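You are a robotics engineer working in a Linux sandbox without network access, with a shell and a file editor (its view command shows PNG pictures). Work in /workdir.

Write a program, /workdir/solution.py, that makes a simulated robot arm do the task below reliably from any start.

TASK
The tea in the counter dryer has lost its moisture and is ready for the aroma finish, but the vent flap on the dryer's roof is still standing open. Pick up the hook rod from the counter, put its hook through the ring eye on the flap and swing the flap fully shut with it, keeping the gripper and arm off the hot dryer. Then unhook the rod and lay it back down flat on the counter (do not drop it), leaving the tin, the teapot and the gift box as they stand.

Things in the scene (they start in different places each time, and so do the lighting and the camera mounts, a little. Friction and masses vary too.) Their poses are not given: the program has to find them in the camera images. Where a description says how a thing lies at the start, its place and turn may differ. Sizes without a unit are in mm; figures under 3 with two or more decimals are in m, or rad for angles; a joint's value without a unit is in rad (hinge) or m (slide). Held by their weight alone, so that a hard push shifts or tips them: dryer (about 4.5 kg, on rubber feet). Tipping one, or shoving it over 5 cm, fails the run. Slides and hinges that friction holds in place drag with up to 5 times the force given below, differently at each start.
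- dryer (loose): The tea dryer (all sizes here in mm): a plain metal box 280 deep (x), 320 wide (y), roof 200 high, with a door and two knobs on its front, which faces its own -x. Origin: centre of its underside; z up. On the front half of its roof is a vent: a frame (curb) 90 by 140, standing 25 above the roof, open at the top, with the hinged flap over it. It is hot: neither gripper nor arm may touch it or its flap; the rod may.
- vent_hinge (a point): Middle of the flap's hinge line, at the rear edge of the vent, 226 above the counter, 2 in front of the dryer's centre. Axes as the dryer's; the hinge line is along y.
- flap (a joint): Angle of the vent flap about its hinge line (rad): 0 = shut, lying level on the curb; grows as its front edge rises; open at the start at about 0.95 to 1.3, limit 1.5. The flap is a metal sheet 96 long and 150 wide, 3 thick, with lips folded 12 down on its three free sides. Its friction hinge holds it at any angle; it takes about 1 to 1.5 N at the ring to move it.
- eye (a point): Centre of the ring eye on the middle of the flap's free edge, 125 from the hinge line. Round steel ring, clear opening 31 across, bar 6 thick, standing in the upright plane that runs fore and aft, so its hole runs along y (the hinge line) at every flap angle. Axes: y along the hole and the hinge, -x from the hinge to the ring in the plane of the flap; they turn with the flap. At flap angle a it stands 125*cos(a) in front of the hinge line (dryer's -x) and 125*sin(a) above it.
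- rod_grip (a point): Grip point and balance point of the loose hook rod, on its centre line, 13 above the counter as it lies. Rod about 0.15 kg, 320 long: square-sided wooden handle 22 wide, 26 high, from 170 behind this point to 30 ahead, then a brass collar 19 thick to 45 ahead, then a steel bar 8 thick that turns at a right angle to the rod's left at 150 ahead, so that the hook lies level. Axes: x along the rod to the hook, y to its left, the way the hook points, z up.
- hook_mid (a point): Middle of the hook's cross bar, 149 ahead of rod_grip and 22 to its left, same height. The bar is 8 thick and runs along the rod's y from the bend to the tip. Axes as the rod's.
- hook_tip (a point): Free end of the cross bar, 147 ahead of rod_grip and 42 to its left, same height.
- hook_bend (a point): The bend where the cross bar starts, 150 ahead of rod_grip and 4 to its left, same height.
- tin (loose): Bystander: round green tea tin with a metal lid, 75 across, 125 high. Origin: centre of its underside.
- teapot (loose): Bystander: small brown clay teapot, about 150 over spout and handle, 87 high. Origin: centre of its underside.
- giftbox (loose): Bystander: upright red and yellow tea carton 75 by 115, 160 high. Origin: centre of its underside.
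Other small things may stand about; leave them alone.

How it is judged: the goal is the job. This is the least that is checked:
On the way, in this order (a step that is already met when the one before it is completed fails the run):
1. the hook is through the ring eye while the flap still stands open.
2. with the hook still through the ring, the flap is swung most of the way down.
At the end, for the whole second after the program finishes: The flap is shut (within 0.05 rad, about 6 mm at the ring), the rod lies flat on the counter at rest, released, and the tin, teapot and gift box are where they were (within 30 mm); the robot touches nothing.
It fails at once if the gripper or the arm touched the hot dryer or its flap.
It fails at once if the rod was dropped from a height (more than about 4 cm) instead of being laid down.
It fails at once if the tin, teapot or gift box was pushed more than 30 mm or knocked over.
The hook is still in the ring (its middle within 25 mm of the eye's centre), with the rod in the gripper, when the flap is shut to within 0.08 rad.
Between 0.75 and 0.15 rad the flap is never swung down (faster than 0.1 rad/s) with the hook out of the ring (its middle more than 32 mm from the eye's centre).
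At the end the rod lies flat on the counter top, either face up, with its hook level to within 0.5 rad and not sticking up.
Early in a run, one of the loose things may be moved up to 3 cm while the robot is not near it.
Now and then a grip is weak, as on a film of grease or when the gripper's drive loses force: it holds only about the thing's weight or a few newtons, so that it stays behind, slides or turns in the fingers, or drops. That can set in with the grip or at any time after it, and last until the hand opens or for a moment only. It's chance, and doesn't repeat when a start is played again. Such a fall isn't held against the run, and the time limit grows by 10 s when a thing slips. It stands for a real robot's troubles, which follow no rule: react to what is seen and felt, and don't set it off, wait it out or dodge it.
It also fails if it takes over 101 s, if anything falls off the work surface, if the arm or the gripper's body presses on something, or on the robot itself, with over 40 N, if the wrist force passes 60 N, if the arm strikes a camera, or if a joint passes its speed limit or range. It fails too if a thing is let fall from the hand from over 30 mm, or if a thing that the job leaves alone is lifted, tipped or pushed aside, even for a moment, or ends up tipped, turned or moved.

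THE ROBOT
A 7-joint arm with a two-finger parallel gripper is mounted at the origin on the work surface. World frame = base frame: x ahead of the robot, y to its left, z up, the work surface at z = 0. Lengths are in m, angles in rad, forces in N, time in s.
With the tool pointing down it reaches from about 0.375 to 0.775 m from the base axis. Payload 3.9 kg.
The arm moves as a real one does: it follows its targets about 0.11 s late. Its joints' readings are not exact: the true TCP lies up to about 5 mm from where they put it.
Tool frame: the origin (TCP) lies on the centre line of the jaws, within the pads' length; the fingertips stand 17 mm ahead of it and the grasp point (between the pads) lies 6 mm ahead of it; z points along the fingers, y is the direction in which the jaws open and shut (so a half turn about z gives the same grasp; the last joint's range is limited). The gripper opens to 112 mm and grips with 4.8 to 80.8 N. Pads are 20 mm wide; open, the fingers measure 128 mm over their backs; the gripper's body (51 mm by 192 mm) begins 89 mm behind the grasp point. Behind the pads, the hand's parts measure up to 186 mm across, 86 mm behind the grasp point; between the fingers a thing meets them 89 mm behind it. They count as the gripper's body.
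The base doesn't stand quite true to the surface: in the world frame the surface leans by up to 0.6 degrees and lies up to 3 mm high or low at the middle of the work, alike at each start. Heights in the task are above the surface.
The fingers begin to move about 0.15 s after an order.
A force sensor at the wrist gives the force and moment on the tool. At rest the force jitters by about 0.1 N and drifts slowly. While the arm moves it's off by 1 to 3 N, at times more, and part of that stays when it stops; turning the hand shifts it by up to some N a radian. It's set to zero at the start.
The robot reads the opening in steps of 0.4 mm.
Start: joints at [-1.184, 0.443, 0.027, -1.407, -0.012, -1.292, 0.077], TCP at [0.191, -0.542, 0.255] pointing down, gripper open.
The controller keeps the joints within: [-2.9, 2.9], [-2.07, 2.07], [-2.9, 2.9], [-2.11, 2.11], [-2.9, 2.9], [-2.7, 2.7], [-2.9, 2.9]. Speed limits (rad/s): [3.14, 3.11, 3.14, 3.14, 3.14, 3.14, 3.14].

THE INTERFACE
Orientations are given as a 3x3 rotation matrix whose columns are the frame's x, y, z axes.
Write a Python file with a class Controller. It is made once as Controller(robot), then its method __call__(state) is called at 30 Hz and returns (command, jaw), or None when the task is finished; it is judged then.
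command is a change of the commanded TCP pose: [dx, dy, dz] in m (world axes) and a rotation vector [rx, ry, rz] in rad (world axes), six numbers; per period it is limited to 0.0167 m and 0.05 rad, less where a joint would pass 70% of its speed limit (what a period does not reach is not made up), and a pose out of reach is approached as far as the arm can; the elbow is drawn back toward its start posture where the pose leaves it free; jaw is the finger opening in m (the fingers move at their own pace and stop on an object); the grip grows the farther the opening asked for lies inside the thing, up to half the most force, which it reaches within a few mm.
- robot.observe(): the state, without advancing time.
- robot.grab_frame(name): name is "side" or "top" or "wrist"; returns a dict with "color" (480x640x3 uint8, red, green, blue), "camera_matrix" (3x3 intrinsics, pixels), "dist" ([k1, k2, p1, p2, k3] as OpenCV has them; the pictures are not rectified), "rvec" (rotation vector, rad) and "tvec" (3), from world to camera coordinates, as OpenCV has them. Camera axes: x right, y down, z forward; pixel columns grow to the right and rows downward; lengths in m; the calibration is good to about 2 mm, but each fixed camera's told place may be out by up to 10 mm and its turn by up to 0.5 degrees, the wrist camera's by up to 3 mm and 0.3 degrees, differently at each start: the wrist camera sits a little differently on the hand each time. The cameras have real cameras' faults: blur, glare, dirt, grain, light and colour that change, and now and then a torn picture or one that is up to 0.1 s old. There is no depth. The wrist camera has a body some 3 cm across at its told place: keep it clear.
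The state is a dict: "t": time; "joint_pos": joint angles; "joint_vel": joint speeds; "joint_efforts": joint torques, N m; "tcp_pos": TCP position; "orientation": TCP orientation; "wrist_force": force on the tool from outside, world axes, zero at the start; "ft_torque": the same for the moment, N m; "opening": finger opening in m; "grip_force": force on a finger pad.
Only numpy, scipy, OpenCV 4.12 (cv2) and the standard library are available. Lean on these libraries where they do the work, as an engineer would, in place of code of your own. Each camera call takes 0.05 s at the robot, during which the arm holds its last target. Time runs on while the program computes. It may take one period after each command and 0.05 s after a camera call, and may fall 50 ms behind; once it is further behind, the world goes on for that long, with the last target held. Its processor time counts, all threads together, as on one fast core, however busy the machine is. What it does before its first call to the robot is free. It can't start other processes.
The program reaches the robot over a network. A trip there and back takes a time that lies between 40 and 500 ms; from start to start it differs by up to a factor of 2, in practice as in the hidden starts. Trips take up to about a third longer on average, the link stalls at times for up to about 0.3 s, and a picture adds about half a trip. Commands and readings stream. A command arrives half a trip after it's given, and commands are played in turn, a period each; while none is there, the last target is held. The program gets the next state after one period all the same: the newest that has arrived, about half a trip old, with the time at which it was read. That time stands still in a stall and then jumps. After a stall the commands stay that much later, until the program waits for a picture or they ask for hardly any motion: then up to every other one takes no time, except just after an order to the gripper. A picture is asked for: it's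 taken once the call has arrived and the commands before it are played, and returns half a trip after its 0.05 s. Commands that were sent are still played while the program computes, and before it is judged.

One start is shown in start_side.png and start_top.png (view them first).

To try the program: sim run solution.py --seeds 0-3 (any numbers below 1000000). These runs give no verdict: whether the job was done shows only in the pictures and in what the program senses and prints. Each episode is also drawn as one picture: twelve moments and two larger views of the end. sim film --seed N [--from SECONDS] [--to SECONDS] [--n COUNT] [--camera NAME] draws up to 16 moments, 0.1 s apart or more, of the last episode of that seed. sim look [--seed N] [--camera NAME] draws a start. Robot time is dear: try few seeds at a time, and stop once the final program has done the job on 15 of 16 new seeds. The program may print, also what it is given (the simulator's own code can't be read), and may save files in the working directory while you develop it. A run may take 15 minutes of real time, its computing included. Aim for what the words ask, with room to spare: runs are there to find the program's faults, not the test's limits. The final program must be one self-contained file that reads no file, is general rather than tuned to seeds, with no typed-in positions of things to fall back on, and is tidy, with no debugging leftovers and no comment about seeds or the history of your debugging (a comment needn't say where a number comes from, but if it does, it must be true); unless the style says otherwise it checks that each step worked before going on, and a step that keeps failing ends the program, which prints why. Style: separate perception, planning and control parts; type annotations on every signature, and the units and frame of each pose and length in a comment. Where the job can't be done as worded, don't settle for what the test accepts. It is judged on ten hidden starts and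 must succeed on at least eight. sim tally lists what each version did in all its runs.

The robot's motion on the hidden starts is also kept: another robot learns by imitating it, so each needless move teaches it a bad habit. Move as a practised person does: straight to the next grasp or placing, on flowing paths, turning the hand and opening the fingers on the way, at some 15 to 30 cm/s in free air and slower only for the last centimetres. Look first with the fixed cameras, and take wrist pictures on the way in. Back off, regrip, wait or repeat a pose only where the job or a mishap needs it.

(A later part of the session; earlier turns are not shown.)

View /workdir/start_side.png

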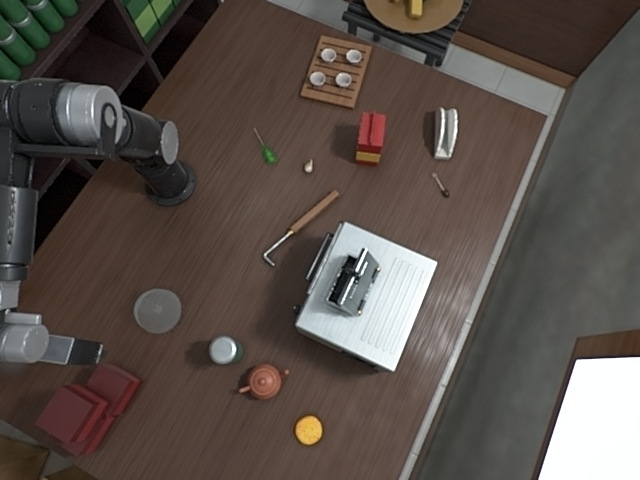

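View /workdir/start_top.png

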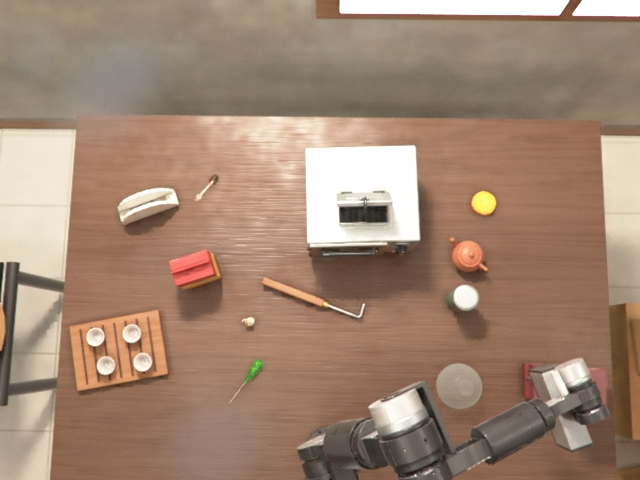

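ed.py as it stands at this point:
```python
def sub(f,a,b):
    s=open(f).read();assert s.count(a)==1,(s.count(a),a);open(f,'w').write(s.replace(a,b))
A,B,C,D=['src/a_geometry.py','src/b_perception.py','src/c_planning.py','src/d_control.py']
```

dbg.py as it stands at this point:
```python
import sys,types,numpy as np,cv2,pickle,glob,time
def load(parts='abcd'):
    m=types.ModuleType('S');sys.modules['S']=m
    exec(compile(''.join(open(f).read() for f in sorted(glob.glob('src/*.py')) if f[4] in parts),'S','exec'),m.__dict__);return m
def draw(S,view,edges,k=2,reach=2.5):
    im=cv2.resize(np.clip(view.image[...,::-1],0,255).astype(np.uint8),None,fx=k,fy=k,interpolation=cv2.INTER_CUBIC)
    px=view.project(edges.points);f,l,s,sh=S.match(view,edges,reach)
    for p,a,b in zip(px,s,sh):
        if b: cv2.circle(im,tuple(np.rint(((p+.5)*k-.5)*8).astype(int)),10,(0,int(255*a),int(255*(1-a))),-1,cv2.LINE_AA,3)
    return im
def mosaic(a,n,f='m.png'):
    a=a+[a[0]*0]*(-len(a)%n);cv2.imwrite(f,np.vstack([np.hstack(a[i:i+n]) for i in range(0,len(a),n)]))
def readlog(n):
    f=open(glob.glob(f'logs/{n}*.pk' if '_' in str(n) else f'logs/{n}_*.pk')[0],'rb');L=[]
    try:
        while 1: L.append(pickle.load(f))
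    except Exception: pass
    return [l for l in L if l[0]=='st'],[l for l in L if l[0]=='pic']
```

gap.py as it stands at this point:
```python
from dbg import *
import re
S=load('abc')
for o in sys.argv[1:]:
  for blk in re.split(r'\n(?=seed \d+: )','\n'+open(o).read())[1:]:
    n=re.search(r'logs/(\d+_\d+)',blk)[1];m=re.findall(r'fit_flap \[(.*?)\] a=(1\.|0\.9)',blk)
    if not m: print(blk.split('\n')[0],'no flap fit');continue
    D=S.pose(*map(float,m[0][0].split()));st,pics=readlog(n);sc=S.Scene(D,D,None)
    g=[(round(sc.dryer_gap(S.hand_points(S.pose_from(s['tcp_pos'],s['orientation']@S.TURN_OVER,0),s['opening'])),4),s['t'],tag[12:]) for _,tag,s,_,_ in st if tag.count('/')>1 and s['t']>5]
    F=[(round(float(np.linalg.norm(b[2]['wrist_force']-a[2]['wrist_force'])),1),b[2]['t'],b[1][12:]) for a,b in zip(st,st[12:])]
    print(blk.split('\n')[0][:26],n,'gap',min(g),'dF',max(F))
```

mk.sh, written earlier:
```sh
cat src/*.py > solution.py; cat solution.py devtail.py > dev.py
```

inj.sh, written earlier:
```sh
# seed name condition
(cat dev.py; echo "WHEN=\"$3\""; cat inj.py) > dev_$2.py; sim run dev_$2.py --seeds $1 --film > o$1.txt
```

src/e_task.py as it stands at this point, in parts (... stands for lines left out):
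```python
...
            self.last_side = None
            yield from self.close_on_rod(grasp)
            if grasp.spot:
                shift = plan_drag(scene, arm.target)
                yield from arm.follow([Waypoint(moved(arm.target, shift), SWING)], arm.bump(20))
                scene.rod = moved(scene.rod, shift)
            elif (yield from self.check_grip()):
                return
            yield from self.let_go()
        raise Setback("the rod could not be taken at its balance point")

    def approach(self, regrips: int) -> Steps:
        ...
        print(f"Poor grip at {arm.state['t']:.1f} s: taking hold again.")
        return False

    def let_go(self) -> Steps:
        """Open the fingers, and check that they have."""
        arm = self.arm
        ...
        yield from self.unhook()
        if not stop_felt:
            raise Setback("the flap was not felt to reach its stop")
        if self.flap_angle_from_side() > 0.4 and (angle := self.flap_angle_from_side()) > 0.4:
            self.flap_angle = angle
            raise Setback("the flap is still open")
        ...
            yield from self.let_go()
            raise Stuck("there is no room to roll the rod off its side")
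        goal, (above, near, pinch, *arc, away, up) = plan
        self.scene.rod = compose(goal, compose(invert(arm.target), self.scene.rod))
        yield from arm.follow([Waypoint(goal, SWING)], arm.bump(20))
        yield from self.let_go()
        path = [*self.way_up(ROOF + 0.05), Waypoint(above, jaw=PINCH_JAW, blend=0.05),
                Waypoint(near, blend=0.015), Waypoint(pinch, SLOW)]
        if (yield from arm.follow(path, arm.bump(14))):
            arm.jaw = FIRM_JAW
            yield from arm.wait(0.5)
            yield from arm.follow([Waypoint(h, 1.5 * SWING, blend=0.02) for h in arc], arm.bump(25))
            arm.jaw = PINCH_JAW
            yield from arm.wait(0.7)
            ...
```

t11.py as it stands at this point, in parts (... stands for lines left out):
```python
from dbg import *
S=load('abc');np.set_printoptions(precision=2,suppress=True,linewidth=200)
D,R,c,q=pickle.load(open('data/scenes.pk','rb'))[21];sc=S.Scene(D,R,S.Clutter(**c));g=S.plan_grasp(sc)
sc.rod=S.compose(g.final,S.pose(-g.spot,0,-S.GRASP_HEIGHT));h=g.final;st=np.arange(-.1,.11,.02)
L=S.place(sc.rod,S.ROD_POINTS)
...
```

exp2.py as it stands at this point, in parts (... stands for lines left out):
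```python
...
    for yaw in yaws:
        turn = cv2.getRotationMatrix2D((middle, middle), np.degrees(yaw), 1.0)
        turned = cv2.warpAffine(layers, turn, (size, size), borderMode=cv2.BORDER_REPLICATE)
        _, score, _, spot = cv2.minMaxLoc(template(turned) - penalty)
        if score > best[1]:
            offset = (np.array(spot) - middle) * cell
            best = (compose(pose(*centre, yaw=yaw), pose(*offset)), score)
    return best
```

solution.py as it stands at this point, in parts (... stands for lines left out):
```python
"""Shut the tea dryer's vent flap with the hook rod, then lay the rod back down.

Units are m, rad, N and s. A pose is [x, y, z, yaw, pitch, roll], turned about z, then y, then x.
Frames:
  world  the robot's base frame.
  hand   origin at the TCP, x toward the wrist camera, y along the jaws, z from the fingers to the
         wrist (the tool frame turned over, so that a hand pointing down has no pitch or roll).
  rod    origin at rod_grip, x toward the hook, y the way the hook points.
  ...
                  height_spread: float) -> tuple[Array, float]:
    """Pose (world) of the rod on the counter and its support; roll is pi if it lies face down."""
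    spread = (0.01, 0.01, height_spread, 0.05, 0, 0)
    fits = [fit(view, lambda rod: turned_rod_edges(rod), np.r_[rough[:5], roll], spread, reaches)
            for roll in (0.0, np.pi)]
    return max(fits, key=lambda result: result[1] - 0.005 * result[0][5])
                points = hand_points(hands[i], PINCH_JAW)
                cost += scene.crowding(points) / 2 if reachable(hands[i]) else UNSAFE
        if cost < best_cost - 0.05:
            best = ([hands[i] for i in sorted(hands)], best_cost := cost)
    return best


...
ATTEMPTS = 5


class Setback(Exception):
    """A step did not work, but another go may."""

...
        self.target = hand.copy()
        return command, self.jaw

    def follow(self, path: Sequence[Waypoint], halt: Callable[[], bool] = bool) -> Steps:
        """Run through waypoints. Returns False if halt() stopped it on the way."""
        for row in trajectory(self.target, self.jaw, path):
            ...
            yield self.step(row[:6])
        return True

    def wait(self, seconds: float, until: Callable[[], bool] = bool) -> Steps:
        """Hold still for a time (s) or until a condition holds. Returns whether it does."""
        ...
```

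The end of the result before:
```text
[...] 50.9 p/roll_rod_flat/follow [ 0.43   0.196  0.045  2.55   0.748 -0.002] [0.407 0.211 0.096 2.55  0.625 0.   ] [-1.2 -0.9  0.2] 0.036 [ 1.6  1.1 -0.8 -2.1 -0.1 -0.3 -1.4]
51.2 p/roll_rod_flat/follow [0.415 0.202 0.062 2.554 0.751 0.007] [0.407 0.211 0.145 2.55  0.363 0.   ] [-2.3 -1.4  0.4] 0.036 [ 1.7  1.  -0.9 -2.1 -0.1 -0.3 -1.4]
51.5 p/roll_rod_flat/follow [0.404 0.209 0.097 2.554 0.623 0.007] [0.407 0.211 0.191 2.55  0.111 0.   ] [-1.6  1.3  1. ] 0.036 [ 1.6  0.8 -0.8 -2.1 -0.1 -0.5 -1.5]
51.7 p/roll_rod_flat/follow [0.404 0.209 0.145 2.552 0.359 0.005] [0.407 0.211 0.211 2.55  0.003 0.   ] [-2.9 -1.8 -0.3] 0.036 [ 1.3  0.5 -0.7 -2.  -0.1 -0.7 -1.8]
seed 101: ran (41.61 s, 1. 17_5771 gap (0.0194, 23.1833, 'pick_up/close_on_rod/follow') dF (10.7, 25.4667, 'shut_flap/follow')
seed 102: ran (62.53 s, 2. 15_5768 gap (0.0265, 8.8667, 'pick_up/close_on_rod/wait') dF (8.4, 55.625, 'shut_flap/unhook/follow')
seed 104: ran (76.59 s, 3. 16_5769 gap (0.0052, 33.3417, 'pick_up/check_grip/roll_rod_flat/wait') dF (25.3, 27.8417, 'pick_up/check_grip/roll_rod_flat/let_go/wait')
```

```bash
cd /workdir && python3 - <<'E'
from ed import *
T='src/e_task.py'
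sub(T,'''                shift = plan_drag(scene, arm.target)
                yield from arm.follow([Waypoint(moved(arm.target, shift), SWING)], arm.bump(20))
                scene.rod = moved(scene.rod, shift)
            elif (yield from self.check_grip()):
                return
            yield from self.let_go()
''','''                yield from self.drag_rod(moved(arm.target, plan_drag(scene, arm.target)))
            elif (yield from self.check_grip()):
                return
            else:
                yield from self.let_go()
''')
sub(T,'''    def let_go(self)''','''    def drag_rod(self, goal: Array) -> Steps:
        """Skim the gripped rod over the counter to a hand pose (world) and let go."""
        arm, scene = self.arm, self.scene
        held = compose(invert(arm.target), scene.rod)
        path = [Waypoint(moved(hand, (0, 0, RELEASE_GAP)), SWING, blend=RELEASE_GAP)
                for hand in (arm.target, goal)]
        arrived = yield from arm.follow(path, arm.bump(20))
        scene.rod = compose(np.r_[arm.target[:2], goal[2], arm.target[3:]], held)
        yield from self.let_go()
        if not arrived:
            raise Setback("the rod met something as it was dragged")

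    def let_go(self)''')
sub(T,'''        self.scene.rod = compose(goal, compose(invert(arm.target), self.scene.rod))
        yield from arm.follow([Waypoint(goal, SWING)], arm.bump(20))
        yield from self.let_go()
''','''        yield from self.drag_rod(goal)
''')
sub(T,'''            yield from arm.wait(0.5)
            yield from arm.follow([Waypoint(h, 1.5''','''            yield from arm.wait(0.6)
            yield from arm.follow([Waypoint(h, 1.5''')
sub(T,'''        if self.flap_angle_from_side() > 0.4 and''','''        shift, contrast = rod_shift(*arm.wrist_view(), self.held)
        if contrast < 1.5 or not -0.02 < shift < 2 * SLIP:  # pivoting moves the collar back
            self.flap_angle = self.flap_angle_from_side()
            raise Setback("the rod slid in the fingers during the swing")
        if self.flap_angle_from_side() > 0.4 and''')
E
cat > t14.py <<'E'
from dbg import *
S=load('abc');np.set_printoptions(precision=3,suppress=True,linewidth=200)
L=pickle.load(open('data/scenes.pk','rb'));rng=np.random.default_rng(int(sys.argv[1]));out=[]
for i in range(64):
  for k in range(2):
    D,R,c,q=L[i]
    for _ in range(20):
        a=rng.uniform(0,7);m=rng.uniform(.012,.03);sc=S.Scene(D,S.moved(R,(m*np.cos(a),m*np.sin(a),0)),S.Clutter(**c))
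        if sc.dryer_gap(S.place(sc.rod,S.ROD_POINTS))>0: break
    g=S.plan_grasp(sc);out.append((i,None,0) if g is None else (i,g.gap,g.cost))
    if g is None or g.gap<.009 or g.cost>3: print(i,S.compose(S.invert(D),sc.rod)[[0,1,3]],None if g is None else (g.spot,round(g.gap,4),round(g.cost,1)))
E
for i in 0 1 2 3; do python3 t14.py $i > t14_$i.txt & done; wait; cat t14_?.txt | sort -n; cat t14_?.txt | grep -c None
```

```text
14 [-0.184  0.016  1.429] (-0.14, 0.008, np.float64(3.1))
14 [-0.188  0.012  1.429] (-0.14, 0.0056, np.float64(3.6))
14 [-0.188  0.017  1.429] (-0.14, 0.005, np.float64(3.8))
14 [-0.191  0.029  1.429] (-0.07, 0.0086, np.float64(2.9))
21 [-0.202  0.057 -1.697] (0.12, 0.007, np.float64(2.8))
24 [-0.175 -0.038 -1.617] (0.12, 0.0071, np.float64(3.0))
39 [-0.183  0.028 -1.61 ] None
39 [-0.19   0.026 -1.61 ] (-0.14, 0.0048, np.float64(3.7))
39 [-0.2    0.033 -1.61 ] (-0.14, 0.0068, np.float64(3.0))
39 [-0.202 -0.008 -1.61 ] (0.12, 0.0043, np.float64(4.2))
39 [-0.203 -0.003 -1.61 ] (-0.14, 0.0066, np.float64(3.4))
54 [-0.179  0.027  1.323] (-0.14, 0.005, np.float64(3.8))
1
```

```bash
cd /workdir && sh mk.sh; awk 'length>100{print FILENAME":"FNR": "$0}' src/*.py; python3 -m pyflakes solution.py 2>&1 | head; python3 - <<'E'
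import ast,re
s=open('solution.py').read();t=ast.parse(s)
for n in ast.walk(t):
    if isinstance(n,ast.FunctionDef):
        if n.returns is None or any(a.annotation is None and a.arg!='self' for a in n.args.args): print('unannotated',n.name)
for w in set(re.findall(r'\b[A-Za-z_]{4,}\b',s)):
    if len(re.findall(r'\b'+w+r'\b',s))==1 and (w.isupper() or re.search(r'(def|import|class) '+w,s)): print('once',w)
E
cat src/e_task.py
```

```text
src/b_perception.py:82:         _, score, _, spot = cv2.minMaxLoc(template(turned) - penalty - 0.03 * float(off_middle) ** 2)
src/b_perception.py:448:     """Map what stands out from the counter's colour, other than the dryer and rod (poses, world)."""
src/c_planning.py:326:     """The righting_poses (world) for a rod at a level pose (world), if any beat a cost; and theirs."""
src/d_control.py:98:         """A wrist picture, taken at rest, with the gripper masked out; and the hand's pose (world)."""
src/e_task.py:192:                 scene.dryer = moved(scene.dryer, error * (not regrips))  # a camera's error is shared
src/e_task.py:198:         """A waypoint that draws the hand back along its axis to about a height (m), if it is lower."""
src/e_task.py:207:             hands = along([self.arm.target, *(waypoint.hand for waypoint in path), grasp.near], 0.02)
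src/e_task.py:373:         if not (yield from self.arm.follow(path, lambda: (self.arm.force() - before) @ across > 15)):
src/e_task.py:414:                 yield from arm.follow([Waypoint(up, jaw=GRASP_JAW, blend=0.05), Waypoint(self.home)])
once Controller
once __add__
once annotations
once check
once INTER_LINEAR
once MORPH_OPEN
once measure
once dist
once MORPH_TOPHAT
once MORPH_CLOSE
once Control
once __call__
once numpy
class Task:
    """The job as a sequence of checked steps; each step yields the robot's commands."""

    def __init__(self, arm: Arm) -> None:
        self.arm = arm
        self.home = arm.target.copy()  # hand pose (world) that hides nothing from the fixed cameras
        self.scene: Scene
        self.last_side: View | None = None  # kept for as long as the dryer may yet be moved
        self.rest = pose()  # hand pose (world) in which the rod was taken from the counter
        self.held: Array | None = None  # the rod's pose in the hand frame, while it is held
        self.route: list[Array] | None = None  # hand poses (world) back down to self.rest
        self.slack = pose()  # hand pose (world) in which the hook lies loose in the ring
        self.flap_angle = 1.12  # rad: midway through its open range until it has been seen
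        self.drag = 7.5  # N, the flap's drag at the ring: the most it can be until it is felt
        self.shut = False
        self.dropped = False

    def run(self) -> Steps:
        """The whole job, with another go after a setback."""
        try:
            self.survey()
            for _ in range(ATTEMPTS):
                if (yield from self.attempt()):
                    print("Done: the flap is shut and the rod lies on the counter.")
                    return
                if self.arm.state["t"] > LAST_START:
                    break
            raise Stuck("the setbacks above used up the attempts or the time")
        except Stuck as reason:
            print(f"Stopped: {reason}.")

    def attempt(self) -> Steps:
        """One go, ending with an empty hand. Returns whether the job is done."""
        try:
            if self.dropped:
                yield from self.find_dropped_rod()
            yield from self.pick_up()
            if not self.shut:
                yield from self.shut_flap()
        except Setback as setback:
            print(f"Setback at {self.arm.state['t']:.1f} s: {setback}.")
            if self.held is None:
                return False
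        return (yield from self.lay_down()) and self.shut

    # ---- Looking

    def survey(self) -> None:
        """Find the dryer, the rod and the clutter with the fixed cameras."""
        self.last_side = self.arm.view("side")
        for camera in ("top", "top", "side"):
            view = self.arm.view(camera)
            dryer, dryer_score = find_dryer(view)
            rod, rod_score = find_rod(view)
            if dryer_score > 0.45 and rod_score > 0.55:
                dryer, _ = fit_dryer(view, dryer, self.flap_angle, COARSE)
                rod, _ = fit_lying_rod(view, rod, COARSE, 0.0)
                self.scene = Scene(dryer, rod, find_clutter(view, dryer, rod))
                return
        raise Stuck("the fixed cameras do not show both the dryer and the rod")

    def look_at_rod(self) -> Steps:
        """Measure the rod, and the dryer if it shows, from above: either may have been moved."""
        scene, first_look = self.scene, self.last_side is not None
        if first_look:
            dryer_moved = self.follow_dryer()
        else:
            dryer_moved = yield from self.arm.wait(SETTLE)
        for _ in range(2):
            view, _ = self.arm.wrist_view()
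            rough, score = find_rod(view, scene.rod)
            rod, quality = fit_lying_rod(view, rough, FINE, 0.004)
            if score > 0.45 and quality > 0.6:
                break
        else:
            self.dropped = True
            raise Setback("the rod is not where it was seen")
        # Only one thing gets moved, so the other one shows the top camera's error.
        rod_error = (rod - scene.rod)[:3] * (1, 1, 0)
        known = moved(scene.dryer, rod_error * dryer_moved)
        known[2] = rod[2] - HANDLE_HALF_HEIGHT
        rough, score = find_dryer(view, known)
        dryer, quality = fit_dryer(view, rough, self.flap_angle, FINE)
        if score < 0.06 or quality < 0.6:
            dryer = known
        if first_look:
            error = min(rod_error[:2], (dryer - scene.dryer)[:2], key=np.linalg.norm)
            scene.clutter = replace(scene.clutter, centre=scene.clutter.centre + error)
            if np.linalg.norm((dryer - scene.dryer)[:2] - rod_error[:2]) > 0.012:
                self.last_side = None
        scene.rod, scene.dryer = rod, dryer

    def dryer_in(self, view: View) -> Array:
        """The dryer's pose (world) in a fixed camera's picture; it carries that camera's error."""
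        return fit_dryer(view, find_dryer(view, self.scene.dryer)[0], 0.0, COARSE)[0]

    def follow_dryer(self) -> bool:
        """Update the dryer's place if two side pictures show it moved. Returns whether they do."""
        before, now = self.last_side, self.arm.view("side")
        shift = (self.dryer_in(now) - self.dryer_in(before))[:3]
        if np.linalg.norm(shift) < 0.005:
            self.last_side = now
            return False
        self.scene.dryer, self.last_side = moved(self.scene.dryer, shift), None
        return True

    def look_closely(self, spot: float) -> Array:
        """Measure the rod from just above it. Returns how far (m, world) it lies from where it
        was thought to, at a spot (m) ahead of its balance point."""
        known = self.scene.rod
        for _ in range(2):
            view, _ = self.arm.wrist_view()
            starts = (known, np.r_[find_rod(view, known)[0][:4], known[4:]])
            fits = [fit(view, turned_rod_edges, start, (0.004, 0.004, 0.002, 0.02, 0, 0),
                        (14, 7, 3)) for start in starts]
            rod, quality = fits[fits[1][1] > fits[0][1] + 0.03]
            if quality > 0.5:
                self.scene.rod = rod
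                return place(rod, (spot, 0, 0)) - place(known, (spot, 0, 0))
        raise Setback("the rod does not show between the fingers")

    def look_at_flap(self) -> None:
        """Check that the rod has kept its place in the hand, and measure the dryer and its flap."""
        span = (self.flap_angle - 0.28, self.flap_angle + 0.28)
        for _ in range(3):
            view, hand = self.arm.wrist_view()
            shift, _ = rod_shift(view, hand, self.held)
            hide_held_rod(view, compose(hand, self.held))
            dryer, _ = find_dryer(view, self.scene.dryer)
            dryer, roof_quality = fit_dryer(view, dryer, self.flap_angle, FINE)
            dryer, angle, flap_quality = fit_flap(view, dryer, span, FINE[1:])
            if abs(shift) < SLIP and roof_quality > 0.5 and flap_quality > 0.35:
                self.scene.dryer, self.flap_angle = dryer, angle
                return
        raise Setback("the rod has slipped in the fingers" if abs(shift) >= SLIP
                      else "the flap does not show clearly")

    def flap_angle_from_side(self) -> float:
        """The flap's angle (rad) as the side camera sees it, good to about 0.1."""
        view = self.arm.view("side")
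        return fit_flap(view, self.dryer_in(view), (0.0, 1.5), (2.0, 1.5))[1]

    # ---- Picking up

    def grasp_plan(self, regrips: int) -> Grasp:
        """A grasp for the scene as it is known now."""
        grasp = plan_grasp(self.scene, regrips)
        if grasp is None:
            raise Stuck("the rod cannot be reached without touching the dryer")
        return grasp

    def pick_up(self) -> Steps:
        """Take the rod at its balance point, first dragging it out if the dryer is in the way."""
        arm, scene = self.arm, self.scene
        rough = plan_grasp(scene)
        hover = hover_pose(scene, rough.above[3] if rough else arm.target[3])
        yield from arm.follow([*self.way_up(ROOF + 0.06),
                               Waypoint(hover, jaw=max(rough.opening if rough else 0, GRASP_JAW))])
        yield from self.look_at_rod()
        for regrips in range(3):
            grasp = yield from self.approach(regrips)
            self.last_side = None
            yield from self.close_on_rod(grasp)
            if grasp.spot:
                yield from self.drag_rod(moved(arm.target, plan_drag(scene, arm.target)))
            elif (yield from self.check_grip()):
                return
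            else:
                yield from self.let_go()
        raise Setback("the rod could not be taken at its balance point")

    def approach(self, regrips: int) -> Steps:
        """Plan a grasp and return it.

        The hand first stops just above the rod to correct the grasp if it is a tight one, if the
        hand has moved the rod, or if the dryer could still be moved into its way.
        """
        arm, scene = self.arm, self.scene
        for _ in range(3):
            grasp = self.grasp_plan(regrips)
            wary = self.last_side is not None and grasp.gap < SHOVE + LEAST_GAP
            if not (grasp.tight or regrips or wary):
                return grasp
            off = scene.outward(grasp.near[:3])[0] * wary * (SHOVE + LEAST_GAP - grasp.gap)
            stop = replace(grasp, above=moved(grasp.above, off), near=moved(grasp.near, off))
            yield from arm.follow([*self.way_down(stop), Waypoint(stop.near, jaw=grasp.opening)])
            yield from arm.wait(SETTLE)
            error = self.look_closely(grasp.spot)
            if wary and self.follow_dryer():
                continue
            if np.linalg.norm(error) < (0.007 if grasp.tight else 0.012):
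                scene.dryer = moved(scene.dryer, error * (not regrips))  # a camera's error is shared
                return replace(grasp, near=moved(0.85 * grasp.near + 0.15 * grasp.entry, error),
                               entry=moved(grasp.entry, error), final=moved(grasp.final, error))
        raise Setback("the rod is never where it was last seen")

    def way_up(self, height: float) -> list[Waypoint]:
        """A waypoint that draws the hand back along its axis to about a height (m), if it is lower."""
        hand = self.arm.target
        up = moved(hand, (height - hand[2]) * axes(hand)[:, 2])
        return [Waypoint(up, blend=0.2 * height)] if hand[2] < height - 0.015 else []

    def way_down(self, grasp: Grasp) -> list[Waypoint]:
        """Waypoints before a grasp's near pose: straight across if the hand is low and has room."""
        if self.arm.target[2] < grasp.above[2]:
            path = self.way_up(0.06)
            hands = along([self.arm.target, *(waypoint.hand for waypoint in path), grasp.near], 0.02)
            if self.scene.crowding(np.vstack([hand_points(h, grasp.opening) for h in hands])) < 1.5:
                return path
        return [*self.way_up(ROOF + 0.03 if self.arm.target[2] < ROOF else 0.0),
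                Waypoint(grasp.above, jaw=grasp.opening, blend=0.05)]

    def close_on_rod(self, grasp: Grasp) -> Steps:
        """Go down beside the rod and close the fingers on it."""
        arm, scene = self.arm, self.scene
        close_by = np.linalg.norm(arm.target[:3] - grasp.near[:3]) < 0.045
        path = [] if close_by else self.way_down(grasp)
        path += [Waypoint(grasp.near, SLOW if close_by else FAST, grasp.opening, 0.012),
                 Waypoint(grasp.entry, SLOW if grasp.tight else 1.5 * SLOW),
                 Waypoint(grasp.final, 1.5 * SLOW, CAGE_JAW)]
        if not (yield from arm.follow(path, arm.bump(14))):
            yield from arm.follow([Waypoint(grasp.near, SLOW, grasp.opening)])
            raise Setback("the hand met something on its way to the rod")
        x, y, _ = place(grasp.final, (-grasp.spot, 0, 0))
        scene.rod = pose(x, y, scene.rod[2], grasp.final[3], roll=scene.rod[5])
        arm.jaw = FIRM_JAW
        yield from arm.wait(0.45)

    def check_grip(self) -> Steps:
        """Measure where the rod lies in the hand. Returns whether it is held firmly, squarely
        and near its balance point."""
        arm = self.arm
        for _ in range(2):
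            view, hand = arm.wrist_view()
            held = pose(z=self.scene.rod[2] - hand[2], roll=self.scene.rod[5])
            held[0], contrast = rod_shift(view, hand, held)
            if contrast > 3:
                break
        firm = yield from arm.wait(0.6, lambda: not arm.grip_failing())
        square = abs(arm.state["opening"] - 2 * HANDLE_HALF_WIDTH) < 0.0025
        if firm and square and abs(held[0]) < 0.02:
            self.held, self.rest, self.route = held, hand, []
            return True
        if firm and abs(arm.state["opening"] - 2 * HANDLE_HALF_HEIGHT) < 0.0015:
            self.scene.rod = compose(hand, np.r_[held[:4], 0, 0])
            yield from self.roll_rod_flat()
            raise Setback("the rod lay on its side and had to be rolled over")
        print(f"Poor grip at {arm.state['t']:.1f} s: taking hold again.")
        return False

    def drag_rod(self, goal: Array) -> Steps:
        """Skim the gripped rod over the counter to a hand pose (world) and let go."""
        arm, scene = self.arm, self.scene
        held = compose(invert(arm.target), scene.rod)
        path = [Waypoint(moved(hand, (0, 0, RELEASE_GAP)), SWING, blend=RELEASE_GAP)
                for hand in (arm.target, goal)]
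        arrived = yield from arm.follow(path, arm.bump(20))
        scene.rod = compose(np.r_[arm.target[:2], goal[2], arm.target[3:]], held)
        yield from self.let_go()
        if not arrived:
            raise Setback("the rod met something as it was dragged")

    def let_go(self) -> Steps:
        """Open the fingers, and check that they have."""
        arm = self.arm
        arm.jaw, self.held = RELEASE_JAW, None
        if not (yield from arm.wait(2.5, lambda: arm.state["opening"] > 2.5 * HANDLE_HALF_WIDTH)):
            raise Stuck("the fingers do not open")

    # ---- Shutting the flap

    def shut_flap(self) -> Steps:
        """Carry the rod to the flap, hook the ring, swing it shut and unhook."""
        arm = self.arm
        look = look_pose(self.scene.dryer, self.held, self.flap_angle)
        vias = plan_carry(self.scene, self.rest, look, self.held)
        if not (yield from arm.follow(flowing([*vias, look]), arm.grip_failing)):
            self.route = [via for via in vias[::-1] if via[2] < arm.target[2] - 0.01]
            raise Setback("the grip gave way while carrying")
        self.route = None
        yield from arm.wait(SETTLE)
        self.look_at_flap()
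        yield from self.hook_ring()
        stop_felt = yield from self.swing()
        yield from self.unhook()
        if not stop_felt:
            raise Setback("the flap was not felt to reach its stop")
        shift, contrast = rod_shift(*arm.wrist_view(), self.held)
        if contrast < 1.5 or not -0.02 < shift < 2 * SLIP:  # pivoting moves the collar back
            self.flap_angle = self.flap_angle_from_side()
            raise Setback("the rod slid in the fingers during the swing")
        if self.flap_angle_from_side() > 0.4 and (angle := self.flap_angle_from_side()) > 0.4:
            self.flap_angle = angle
            raise Setback("the flap is still open")
        self.shut = True

    def hook_ring(self) -> Steps:
        """Come down beside the ring and slide the hook through it."""
        arm, dryer = self.arm, self.scene.dryer
        through = swing_pose(dryer, self.held, self.flap_angle, swing_pitch(self.scene, self.held))
        across = hook_side(self.held) * axes(dryer)[:, 1]
        beside = moved(through, -ASIDE * across)
        free = arm.force()

        def blocked() -> bool:
            return (free - arm.force()) @ across > 4.5 or arm.grip_failing()

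        path = [Waypoint(beside, blend=0.012), Waypoint(through, SLOW)]
        if (yield from arm.follow(path, blocked)):
            yield from arm.wait(arm.delay + 0.2, lambda: arm.arrived() or blocked())
        if blocked():
            yield from arm.follow([Waypoint(beside, SLOW, blend=0.01),
                                   Waypoint(moved(beside, -0.08 * axes(dryer)[:, 0]))])
            raise Setback("the hook did not pass through the ring")

    def swing(self) -> Steps:
        """Draw the ring down its arc, then press on until the flap's stop is felt.

        Leaves the hook slack in the ring. Returns whether the stop was felt.
        """
        arm, dryer, held = self.arm, self.scene.dryer, self.held
        pitch, free = swing_pitch(self.scene, held), arm.force()
        lead = RING_PLAY / EYE_ARM  # rad by which the hook runs ahead of the flap
        drags: list[float] = []
        stop: list[Array] = []  # the load (N, dryer frame) and hand pose (world) at the stop

        def ended() -> bool:
            load = (arm.force() - free) @ axes(dryer)
            hook = place(invert(dryer), place(compose(arm.measured(), held), HOOK_MID)) - HINGE
            angle = np.arctan2(hook[2], -hook[0]) + lead
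            if 0.25 < angle < self.flap_angle - 0.2:
                drags.append(load @ (np.sin(angle), 0, np.cos(angle)))
                self.drag = max(float(np.median(drags)), 1.0)
            if angle < -0.015 and load[2] > self.drag + 1.3 or angle < 0.05 and load[2] > 12:
                stop[:] = stop or (load, arm.measured())
            return bool(stop or np.linalg.norm(load) > 28 or arm.grip_failing())

        def arc(start: float, end: float) -> list[Waypoint]:
            angles = np.linspace(start, end, int(abs(end - start) / 0.1) + 2)[1:]
            return [Waypoint(swing_pose(dryer, held, a, pitch), SWING, blend=0.01) for a in angles]

        path = arc(self.flap_angle, -lead)
        pressed = pressed_pose(dryer, held, path[-1].hand)
        creep = np.linalg.norm(pressed - path[-1].hand) / (6 * arm.delay)
        path[-1] = replace(path[-1], speed=SLOW, blend=0.002)
        if (yield from arm.follow([*path, Waypoint(pressed, creep)], ended)):
            yield from arm.wait(arm.delay, ended)

        if stop:
            # The ring pushes the hook toward its own centre.
            load, hand = stop
            inward = axes(dryer) @ (load * (1, 0, 1)) / np.hypot(load[0], load[2])
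            self.slack = np.r_[hand[:3] + 0.9 * RING_PLAY * inward, arm.target[3:]]
            sag = place(dryer, eye_centre(0.0)) - place(compose(self.slack, held), HOOK_MID)
            self.held = held + pose(pitch=-max(sag @ axes(self.slack)[:, 2], 0) / HOOK_MID[0])
            self.flap_angle = 0.0
            return True
        hook = place(invert(dryer), place(compose(arm.target, held), HOOK_MID)) - HINGE
        self.flap_angle = min(self.flap_angle_from_side(), self.flap_angle)
        if arm.empty():
            raise Setback("the rod was pulled out of the fingers")
        yield from arm.follow(arc(np.arctan2(hook[2], -hook[0]), self.flap_angle), arm.bump(25))
        self.slack = arm.target
        return False

    def unhook(self) -> Steps:
        """Slide the hook out of the ring and draw it back from the dryer."""
        across = hook_side(self.held) * axes(self.scene.dryer)[:, 1]
        beside, clear = way_out(self.scene.dryer, self.held, self.slack)
        path = [Waypoint(self.slack, SLOW), Waypoint(beside, 1.5 * SLOW, blend=0.012),
                Waypoint(clear)]
        before = self.arm.force()
        if not (yield from self.arm.follow(path, lambda: (self.arm.force() - before) @ across > 15)):
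            raise Stuck("the hook is caught in the ring")

    # ---- Laying down

    def lay_down(self) -> Steps:
        """Lay the rod back where it was gripped and let go. Returns False if it was lost."""
        arm, scene, held = self.arm, self.scene, self.held
        low = plan_lay_down(scene, self.rest, held)
        vias = self.route
        if vias is None:
            vias = plan_carry(scene, low, arm.target, held)[::-1]
        path = [*flowing(vias), Waypoint(moved(low, (0, 0, 0.012)), 2 * SLOW, blend=0.005),
                Waypoint(low, 0.7 * SLOW)]
        if arm.grip_failing():
            yield from arm.wait(0.3, arm.empty)
        bumped = arm.bump(25)
        if arm.target[2] > low[2]:
            yield from arm.follow(path, lambda: arm.empty() or bumped())
        scene.rod = compose(self.rest, np.r_[held[:4], 0, held[5]])
        if arm.empty():
            print(f"The rod slipped out of the hand at {arm.state['t']:.1f} s.")
            self.dropped = np.linalg.norm(arm.target[:2] - low[:2]) > 0.07 or arm.target[2] > 0.25
            self.held = None
            return False
        if arm.target[2] > low[2] + 0.02:
            raise Stuck("the rod met something before it was down")
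        yield from self.let_go()
        if self.shut:
            yield from arm.follow([Waypoint(moved(arm.target, (0, 0, 0.05)))])
        return True

    # ---- After a drop

    def find_dropped_rod(self) -> Steps:
        """Find the rod anew, moving out of the cameras' way only if it does not show from here."""
        arm, scene = self.arm, self.scene
        for parked in (False, True):
            if parked:
                up = np.r_[arm.target[:2], max(arm.target[2], HOVER_HEIGHT), arm.target[3], 0, 0]
                up = moved(up, 0.05 * scene.outward(up[:3])[0])
                yield from arm.follow([Waypoint(up, jaw=GRASP_JAW, blend=0.05), Waypoint(self.home)])
            views = []
            for camera in ("side", "top"):
                view = arm.view(camera)
                if parked:  # the dryer's place is known well, so it shows the camera's error
                    view.centre = view.centre + (scene.dryer - self.dryer_in(view))[:3]
                rod, score = find_rod(view)
                if score > 0.65 and scene.outward(rod[:3])[1] > 0.01:
                    scene.rod, self.dropped = fit_lying_rod(view, rod, COARSE, 0.0)[0], False
                    return
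                views.append(view)
        rod, score = find_leaning_rod(views, scene.dryer)
        if score < 0.45:
            raise Stuck("the dropped rod is neither on the counter nor leaning on the dryer")
        yield from self.take_leaning_rod(rod)
        raise Setback("the rod leant on the dryer and must be laid down for a proper grip")

    def take_leaning_rod(self, rod: Array) -> Steps:
        """Grip the rod, at a pose (world) against the dryer, and take it off the ring."""
        arm, scene = self.arm, self.scene
        plan = plan_leaning_grasp(scene, rod)
        if plan is None:
            raise Stuck("the leaning rod cannot be reached without touching the dryer")
        hand, spot = plan
        above = compose(hand, pose(z=0.08))
        path = [Waypoint(np.r_[above[:2], HOVER_HEIGHT, above[3:]], jaw=LEANING_JAW, blend=0.06),
                Waypoint(above, blend=0.03), Waypoint(hand, SLOW), Waypoint(hand, SLOW, CAGE_JAW)]
        if (yield from arm.follow(path, arm.bump(14))):
            arm.jaw = FIRM_JAW
            yield from arm.wait(1.0 + arm.delay, lambda: not arm.grip_failing())
        if arm.grip_failing():
            yield from arm.follow([Waypoint(above, jaw=LEANING_JAW)])
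            raise Setback("the leaning rod was missed")
        self.held = compose(invert(hand), np.r_[rod[:5], scene.rod[5]])
        self.rest = compose(self.rest, pose(x=spot))
        if spot:
            self.rest = moved(self.rest, plan_drag(scene, self.rest))
        self.slack, self.route, self.dropped = compose(hand, pose(z=0.007)), None, False
        yield from self.unhook()
        yield from arm.follow([Waypoint(np.r_[arm.target[:2], ROOF + 0.05, arm.target[3:]])])

    def roll_rod_flat(self) -> Steps:
        """Drag the gripped rod, which lies on its side, to where there is room; then pinch its
        upright hook and roll it over."""
        arm = self.arm
        plan = plan_righting(self.scene, arm.target)
        if plan is None:
            yield from self.let_go()
            raise Stuck("there is no room to roll the rod off its side")
        goal, (above, near, pinch, *arc, away, up) = plan
        yield from self.drag_rod(goal)
        path = [*self.way_up(ROOF + 0.05), Waypoint(above, jaw=PINCH_JAW, blend=0.05),
                Waypoint(near, blend=0.015), Waypoint(pinch, SLOW)]
        if (yield from arm.follow(path, arm.bump(14))):
            arm.jaw = FIRM_JAW
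            yield from arm.wait(0.6)
            yield from arm.follow([Waypoint(h, 1.5 * SWING, blend=0.02) for h in arc], arm.bump(25))
            arm.jaw = PINCH_JAW
            yield from arm.wait(0.7)
            near, above = away, up
        yield from arm.follow([Waypoint(near, SWING, blend=0.015), Waypoint(above)])


class Controller:
    """The robot's entry point: called with the state each period until it returns None."""

    def __init__(self, robot: Any) -> None:
        self.arm = Arm(robot)
        self.task = Task(self.arm)
        self.steps = self.task.run()

    def __call__(self, state: dict[str, Any]) -> Command | None:
        self.arm.states.append(state)
        return next(self.steps, None)
```

```bash
cd /workdir && python3 - <<'E'
from ed import *
T='src/e_task.py'
sub(A,'''lay the rod back down.

Units''','''lay the rod back down.

The parts below are Geometry (sizes and frames), Perception (pictures to poses), Planning (poses to
paths) and Control (paths to commands, and the checked sequence of steps with its recoveries).

Units''')
sub(B,'''        _, score, _, spot = cv2.minMaxLoc(template(turned) - penalty - 0.03 * float(off_middle) ** 2)
''','''        _, score, _, spot = cv2.minMaxLoc(template(turned) - penalty)
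        score -= 0.03 * off_middle ** 2
''')
sub(B,"Map what stands out from the counter's colour, other than the dryer and rod (poses, world).","Map what stands out from the counter's colour, but for the dryer and rod (poses, world).")
sub(B,"fit(view, lambda rod: turned_rod_edges(rod), np.r_","fit(view, turned_rod_edges, np.r_")
sub(C,"The righting_poses (world) for a rod at a level pose (world), if any beat a cost; and theirs.","The best righting_poses (world) for a rod (level pose, world), if they beat a cost,\n    and their own cost.")
sub(C,"            best = ([hands[i] for i in sorted(hands)], best_cost := cost)\n","            best, best_cost = ([hands[i] for i in sorted(hands)], cost), cost\n")
sub(D,"A wrist picture, taken at rest, with the gripper masked out; and the hand's pose (world).","A wrist picture at rest, with the gripper masked out, and the hand's pose (world).")
sub(D,'''class Setback(''','''def never() -> bool:
    """The condition for a move or a wait that nothing cuts short."""
    return False


class Setback(''')
s=open(D).read().replace("Callable[[], bool] = bool","Callable[[], bool] = never");open(D,'w').write(s)
sub(T,'''        if first_look:
            dryer_moved = self.follow_dryer()
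        else:
            dryer_moved = yield from self.arm.wait(SETTLE)
''','''        dryer_moved = first_look and self.follow_dryer()
        if not first_look:  # else the arm has settled during the side picture
            yield from self.arm.wait(SETTLE)
''')
sub(T,'''                scene.dryer = moved(scene.dryer, error * (not regrips))  # a camera's error is shared
''','''                if not regrips:  # the error is the camera's, so the dryer shares it
                    scene.dryer = moved(scene.dryer, error)
''')
sub(T,"A waypoint that draws the hand back along its axis to about a height (m), if it is lower.","A waypoint that draws a lower hand back along its axis to about a height (m, world).")
sub(T,"            hands = along([self.arm.target, *(waypoint.hand for waypoint in path), grasp.near], 0.02)","            hands = along([self.arm.target, *(up.hand for up in path), grasp.near], 0.02)")
sub(T,'''        across = hook_side(self.held) * axes(self.scene.dryer)[:, 1]
        beside, clear = way_out(self.scene.dryer, self.held, self.slack)
''','''        arm, dryer = self.arm, self.scene.dryer
        across = hook_side(self.held) * axes(dryer)[:, 1]
        beside, clear = way_out(dryer, self.held, self.slack)
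''')
sub(T,'''        before = self.arm.force()
        if not (yield from self.arm.follow(path, lambda: (self.arm.force() - before) @ across > 15)):''','''        before = arm.force()
        if not (yield from arm.follow(path, lambda: (arm.force() - before) @ across > 15)):''')
sub(T,'''                yield from arm.follow([Waypoint(up, jaw=GRASP_JAW, blend=0.05), Waypoint(self.home)])''','''                path = [Waypoint(up, jaw=GRASP_JAW, blend=0.05), Waypoint(self.home)]
                yield from arm.follow(path)''')
sub(T,'''        shift, contrast = rod_shift(*arm.wrist_view(), self.held)
''','''        self.check_flap()

    def check_flap(self) -> None:
        """Make sure that the stop that was felt was the flap's."""
        shift, contrast = rod_shift(*self.arm.wrist_view(), self.held)
''')
sub(T,'''        self.shut = False
        self.dropped = False
''','''        self.shut = False  # whether the flap has been shut and checked
        self.dropped = False  # whether the rod's place has been lost
''')
sub(T,'''            yield from arm.wait(0.6)
            yield from arm.follow([Waypoint(h, 1.5 * SWING, blend=0.02) for h in arc], arm.bump(25))
            arm.jaw = PINCH_JAW
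            yield from arm.wait(0.7)
            near, above = away, up
''','''            yield from arm.wait(1.0 + arm.delay, lambda: arm.state["opening"] < 2.5 * BAR_RADIUS)
            yield from arm.wait(0.15)
            if not arm.empty():
                path = [Waypoint(hand, 1.5 * SWING, blend=0.02) for hand in arc]
                yield from arm.follow(path, arm.bump(25))
                near, above = away, up
            arm.jaw = PINCH_JAW
            yield from arm.wait(0.7)
''')
sub(T,"the rod lay on its side and had to be rolled over","the rod lay on its side")
sub(T,"        self.scene: Scene\n","        self.scene: Scene  # set by the survey\n")
s=open('devtail.py').read();open('devtail.py','w').write(s)
E
sh mk.sh; awk 'length>100{print FILENAME":"FNR": "$0}' src/*.py
sh inj.sh 105 c "'shut_flap/follow' in tag and z>0.03" & sh inj.sh 106 a "'lay_down' in tag" & sh inj.sh 107 b "'swing' in tag and z<0.245" & sim run dev.py --seeds 21 --film > o21.txt & wait; cat o105.txt o106.txt o107.txt o21.txt | grep -vE 'find_dryer|fit_dryer'; python3 gap.py o105.txt o106.txt o107.txt o21.txt; sim tally | tail -9
```

```text
seed 105: ran (30.59 s, 0.97 s of it while the program computed)
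  peaks (forces smoothed over 0.04 s; joint_speed as a share of its limit): {'wrist_N': 10.08, 'joint_speed': 0.37}
  printed:
    logs/20_11205.pk
      find_rod 0.99
      fit_lying_rod [ 0.4383 -0.0657  0.013  -0.8543] 0.96
      plan_grasp gap 0.040 spot 0.0 tight False w 0.088 entry [-0. -0.] final [0. 0.]
      dryer shift True [-0.0034 -0.0165] 4.1583
      camera_error [ 0.      0.0022 -0.0002]
      find_rod 1.00
      fit_lying_rod [ 0.4262 -0.0834  0.013  -0.8548] 0.98
      plan_grasp gap 0.040 spot 0.0 tight False w 0.088 entry [ 0. -0.] final [0. 0.]
      rod_shift 0.0005 21
    INJECT 8.0833 _verify/run/attempt/shut_flap/follow 0.03271068006199556
    Setback at 8.7 s: the grip gave way while carrying.
      plan_lay_down held [ 0.0005  0.     -0.0105  0.      0.      0.    ] lean -0.00
    The rod slipped out of the hand at 9.3 s.
      plan_grasp gap 0.040 spot 0.0 tight False w 0.088 entry [-0.      0.0021] final [0. 0.]
      find_rod 1.00
      fit_lying_rod [ 0.4222 -0.0851  0.0135 -0.8723] 0.98
      plan_grasp gap 0.040 spot 0.0 tight False w 0.088 entry [ 0. -0.] final [-0.  0.]
      rod_shift 0.0008 19
      rod_shift -0.0002 20
      fit_flap [ 0.7461  0.1165 -0.0003  0.0015] a=1.153 0.71
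      swing True drag 5.0 delay 0.44 t 23.4
      rod_shift -0.0002 38
      fit_flap [ 0.7415  0.1085 -0.0003  0.0005] a=0.051 0.73
      plan_lay_down held [ 0.0008  0.     -0.0106  0.     -0.18    0.    ] lean 0.18
    Done: the flap is shut and the rod lies on the counter.
seed 105 drawn, picture: /workdir/pics/film_26_105.png
1 run
seed 106: ran (30.66 s, 1.31 s of it while the program computed)
  peaks (forces smoothed over 0.04 s; joint_speed as a share of its limit): {'wrist_N': 6.56, 'joint_speed': 0.31}
  printed:
    logs/19_11208.pk
      find_rod 0.99
      fit_lying_rod [0.4609 0.0391 0.013  0.2429] 0.96
      plan_grasp gap 0.040 spot 0.0 tight False w 0.088 entry [-0. -0.] final [0. 0.]
      dryer shift False [0. 0.] 4.6833
      camera_error [ 0.0003 -0.0004 -0.0001]
      find_rod 1.00
      fit_lying_rod [0.4614 0.046  0.0127 0.2342] 0.97
      plan_grasp gap 0.040 spot 0.0 tight False w 0.088 entry [ 0. -0.] final [0. 0.]
      rod_shift -0.0007 28
      rod_shift 0.0000 38
      fit_flap [ 0.7385 -0.1995 -0.0005 -0.0286] a=1.040 0.67
      swing True drag 3.3 delay 0.45 t 16.5
      rod_shift 0.0003 12
      fit_flap [ 0.7383 -0.2007 -0.0005 -0.0208] a=0.016 0.67
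      plan_lay_down held [-0.0007  0.     -0.0105  0.     -0.0748  0.    ] lean 0.07
    INJECT 17.875 _verify/run/attempt/lay_down/follow 0.18196834269773912
    The rod slipped out of the hand at 20.1 s.
      plan_grasp gap 0.040 spot 0.0 tight False w 0.088 entry [0.     0.0022] final [ 0. -0.]
      find_rod -0.01
      fit_lying_rod [ 0.4768 -0.0112  0.0126  0.5277] 0.10
      find_rod -0.02
      fit_lying_rod [0.4886 0.024  0.0128 0.2017] 0.07
    Setback at 22.1 s: the rod is not where it was seen.
      find_rod 0.86
      fit_lying_rod [ 0.4308 -0.2447  0.013   0.1265] 0.84
      plan_grasp gap 0.031 spot 0.0 tight False w 0.112 entry [ 0. -0.] final [0.   0.01]
      find_rod 0.93
      fit_lying_rod [ 0.4376 -0.2401  0.0107  0.1126] 0.96
      plan_grasp gap 0.025 spot 0.0 tight False w 0.088 entry [-0. -0.] final [0. 0.]
      rod_shift 0.0000 29
      plan_lay_down held [ 0.      0.     -0.0102  0.      0.      0.    ] lean -0.00
    Done: the flap is shut and the rod lies on the counter.
seed 106 drawn, picture: /workdir/pics/film_28_106.png
1 run
seed 107: ran (51.08 s, 2.53 s of it while the program computed)
  peaks (forces smoothed over 0.04 s; joint_speed as a share of its limit): {'wrist_N': 7.0, 'joint_speed': 0.38}
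  printed:
    logs/21_11211.pk
      find_rod 0.98
      fit_lying_rod [ 0.5544 -0.1298  0.013  -1.5332] 0.94
      plan_grasp gap 0.017 spot 0.0 tight True w 0.112 entry [-0.21  0.4 ] final [ 0.   -0.05]
      dryer shift False [0. 0.] 4.7
      camera_error [0.0002 0.0003 0.0003]
      find_rod 1.00
      fit_lying_rod [ 0.5588 -0.1343  0.0121 -1.5336] 0.98
      plan_grasp gap 0.020 spot 0.0 tight True w 0.112 entry [-0.21  0.4 ] final [ 0.   -0.06]
      find_rod 0.70
      close look [-0.0003 -0.0021 -0.0006]
      dryer shift False [0. 0.] 8.5167
      rod_shift 0.0075 36
      rod_shift -0.0002 32
      fit_flap [ 0.7692  0.0676 -0.0022  0.1344] a=1.277 0.68
    INJECT 18.5 _verify/run/attempt/shut_flap/_/swing/follow 0.24284026942055276
      fit_flap [ 0.7622  0.0667 -0.0023  0.1487] a=0.564 0.88
    Setback at 19.9 s: the rod was pulled out of the fingers.
      plan_lay_down held [ 0.0075  0.     -0.0107  0.      0.      0.    ] lean -0.00
    The rod slipped out of the hand at 19.9 s.
      find_rod 0.48
      find_rod 0.43
      find_rod 0.93
      fit_lying_rod [ 0.4713  0.0291  0.013  -0.478   0.      3.1416] 0.85
      plan_grasp gap 0.040 spot 0.0 tight False w 0.088 entry [-0. -0.] final [-0. -0.]
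      find_rod 0.94
      fit_lying_rod [ 0.4656  0.0332  0.0113 -0.4825  0.      3.1416] 0.97
      plan_grasp gap 0.040 spot 0.0 tight False w 0.088 entry [ 0. -0.] final [0. 0.]
      rod_shift 0.0013 33
      rod_shift -0.0002 29
      fit_flap [ 0.7689  0.0714 -0.0018  0.1396] a=0.471 0.67
      swing True drag 3.7 delay 0.80 t 43.3
      rod_shift -0.0002 40
      fit_flap [ 0.7617  0.0669 -0.0019  0.147 ] a=0.019 0.79
      plan_lay_down held [ 0.0013  0.     -0.0105  0.     -0.1155  3.1416] lean 0.11
    Done: the flap is shut and the rod lies on the counter.
seed 107 drawn, picture: /workdir/pics/film_27_107.png
1 run
seed 21: ran (35.07 s, 1.18 s of it while the program computed)
  peaks (forces smoothed over 0.04 s; joint_speed as a share of its limit): {'wrist_N': 9.25, 'joint_speed': 0.41}
  printed:
    logs/18_11206.pk
      find_rod 0.94
      fit_lying_rod [ 0.5663  0.2077  0.013  -1.9447] 0.93
      plan_grasp gap 0.018 spot 0.12 tight True w 0.112 entry [-0.21  0.2 ] final [ 0.12 -0.06]
      dryer shift True [ 0.0211 -0.0011] 5.625
      camera_error [-0.0015 -0.0002 -0.0014]
      find_rod 1.00
      fit_lying_rod [ 0.5553  0.1984  0.01   -1.9475] 0.95
      plan_grasp gap 0.020 spot 0.12 tight True w 0.085 entry [-0.42 -0.  ] final [ 0.12 -0.03]
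      find_rod 0.40
      close look [ 0.0009 -0.002   0.0001]
      plan_drag [-0.0639 -0.0795  0.    ]
      plan_grasp gap 0.017 spot 0.0 tight False w 0.088 entry [ 0. -0.] final [0. 0.]
      find_rod 0.62
      close look [ 0.0035  0.0007 -0.0001]
      rod_shift 0.0005 38
      rod_shift 0.0003 18
      fit_flap [ 0.7706  0.0837 -0.0033 -0.2547] a=1.176 0.64
      swing True drag 4.9 delay 0.57 t 26.8
      rod_shift 0.0003 7
      fit_flap [ 0.762   0.0811 -0.0033 -0.2452] a=0.037 0.82
      plan_lay_down held [ 0.0005  0.     -0.01    0.     -0.127   0.    ] lean 0.13
    Done: the flap is shut and the rod lies on the counter.
seed 21 drawn, picture: /workdir/pics/film_25_21.png
1 run
seed 105: ran (30.59 s, 0. 20_11205 gap (0.04, 5.025, 'pick_up/close_on_rod/follow') dF (11.2, 24.175, 'shut_flap/unhook/follow')
seed 106: ran (30.66 s, 1. 19_11208 gap (0.0244, 26.8167, 'pick_up/close_on_rod/follow') dF (7.8, 17.4083, 'shut_flap/unhook/follow')
seed 107: ran (51.08 s, 2. 21_11211 gap (0.0321, 11.2083, 'pick_up/close_on_rod/wait') dF (8.6, 44.1333, 'shut_flap/unhook/follow')
seed 21: ran (35.07 s, 1.1 18_11206 gap (0.0113, 15.7083, 'pick_up/close_on_rod/follow') dF (11.1, 27.8167, 'shut_flap/unhook/follow')
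version 12, dev_d.py: 1 runs, on seeds 104; peak wrist force 4 N, highest fall 99 mm, largest shift of a thing to be left alone 0 mm
version 13, dev_a.py: 1 runs, on seeds 101; peak wrist force 8 N, highest fall 79 mm, largest shift of a thing to be left alone 0 mm
version 14, dev_b.py: 1 runs, on seeds 102; peak wrist force 7 N, highest fall 16 mm, largest shift of a thing to be left alone 0 mm
version 15, dev_d.py: 1 runs, on seeds 104; peak wrist force 20 N, highest fall 115 mm, largest shift of a thing to be left alone 0 mm
version 16, dev_a.py: 1 runs, on seeds 106; peak wrist force 7 N, highest fall 80 mm, largest shift of a thing to be left alone 0 mm
version 17, dev_c.py: 1 runs, on seeds 105; peak wrist force 10 N, highest fall 1 mm, largest shift of a thing to be left alone 0 mm
version 18, dev.py: 1 runs, on seeds 21; peak wrist force 9 N, highest fall 1 mm, largest shift of a thing to be left alone 0 mm
version 19, dev_b.py: 1 runs, on seeds 107; peak wrist force 7 N, highest fall 49 mm, largest shift of a thing to be left alone 67 mm
The program as it stands hasn't run.
```

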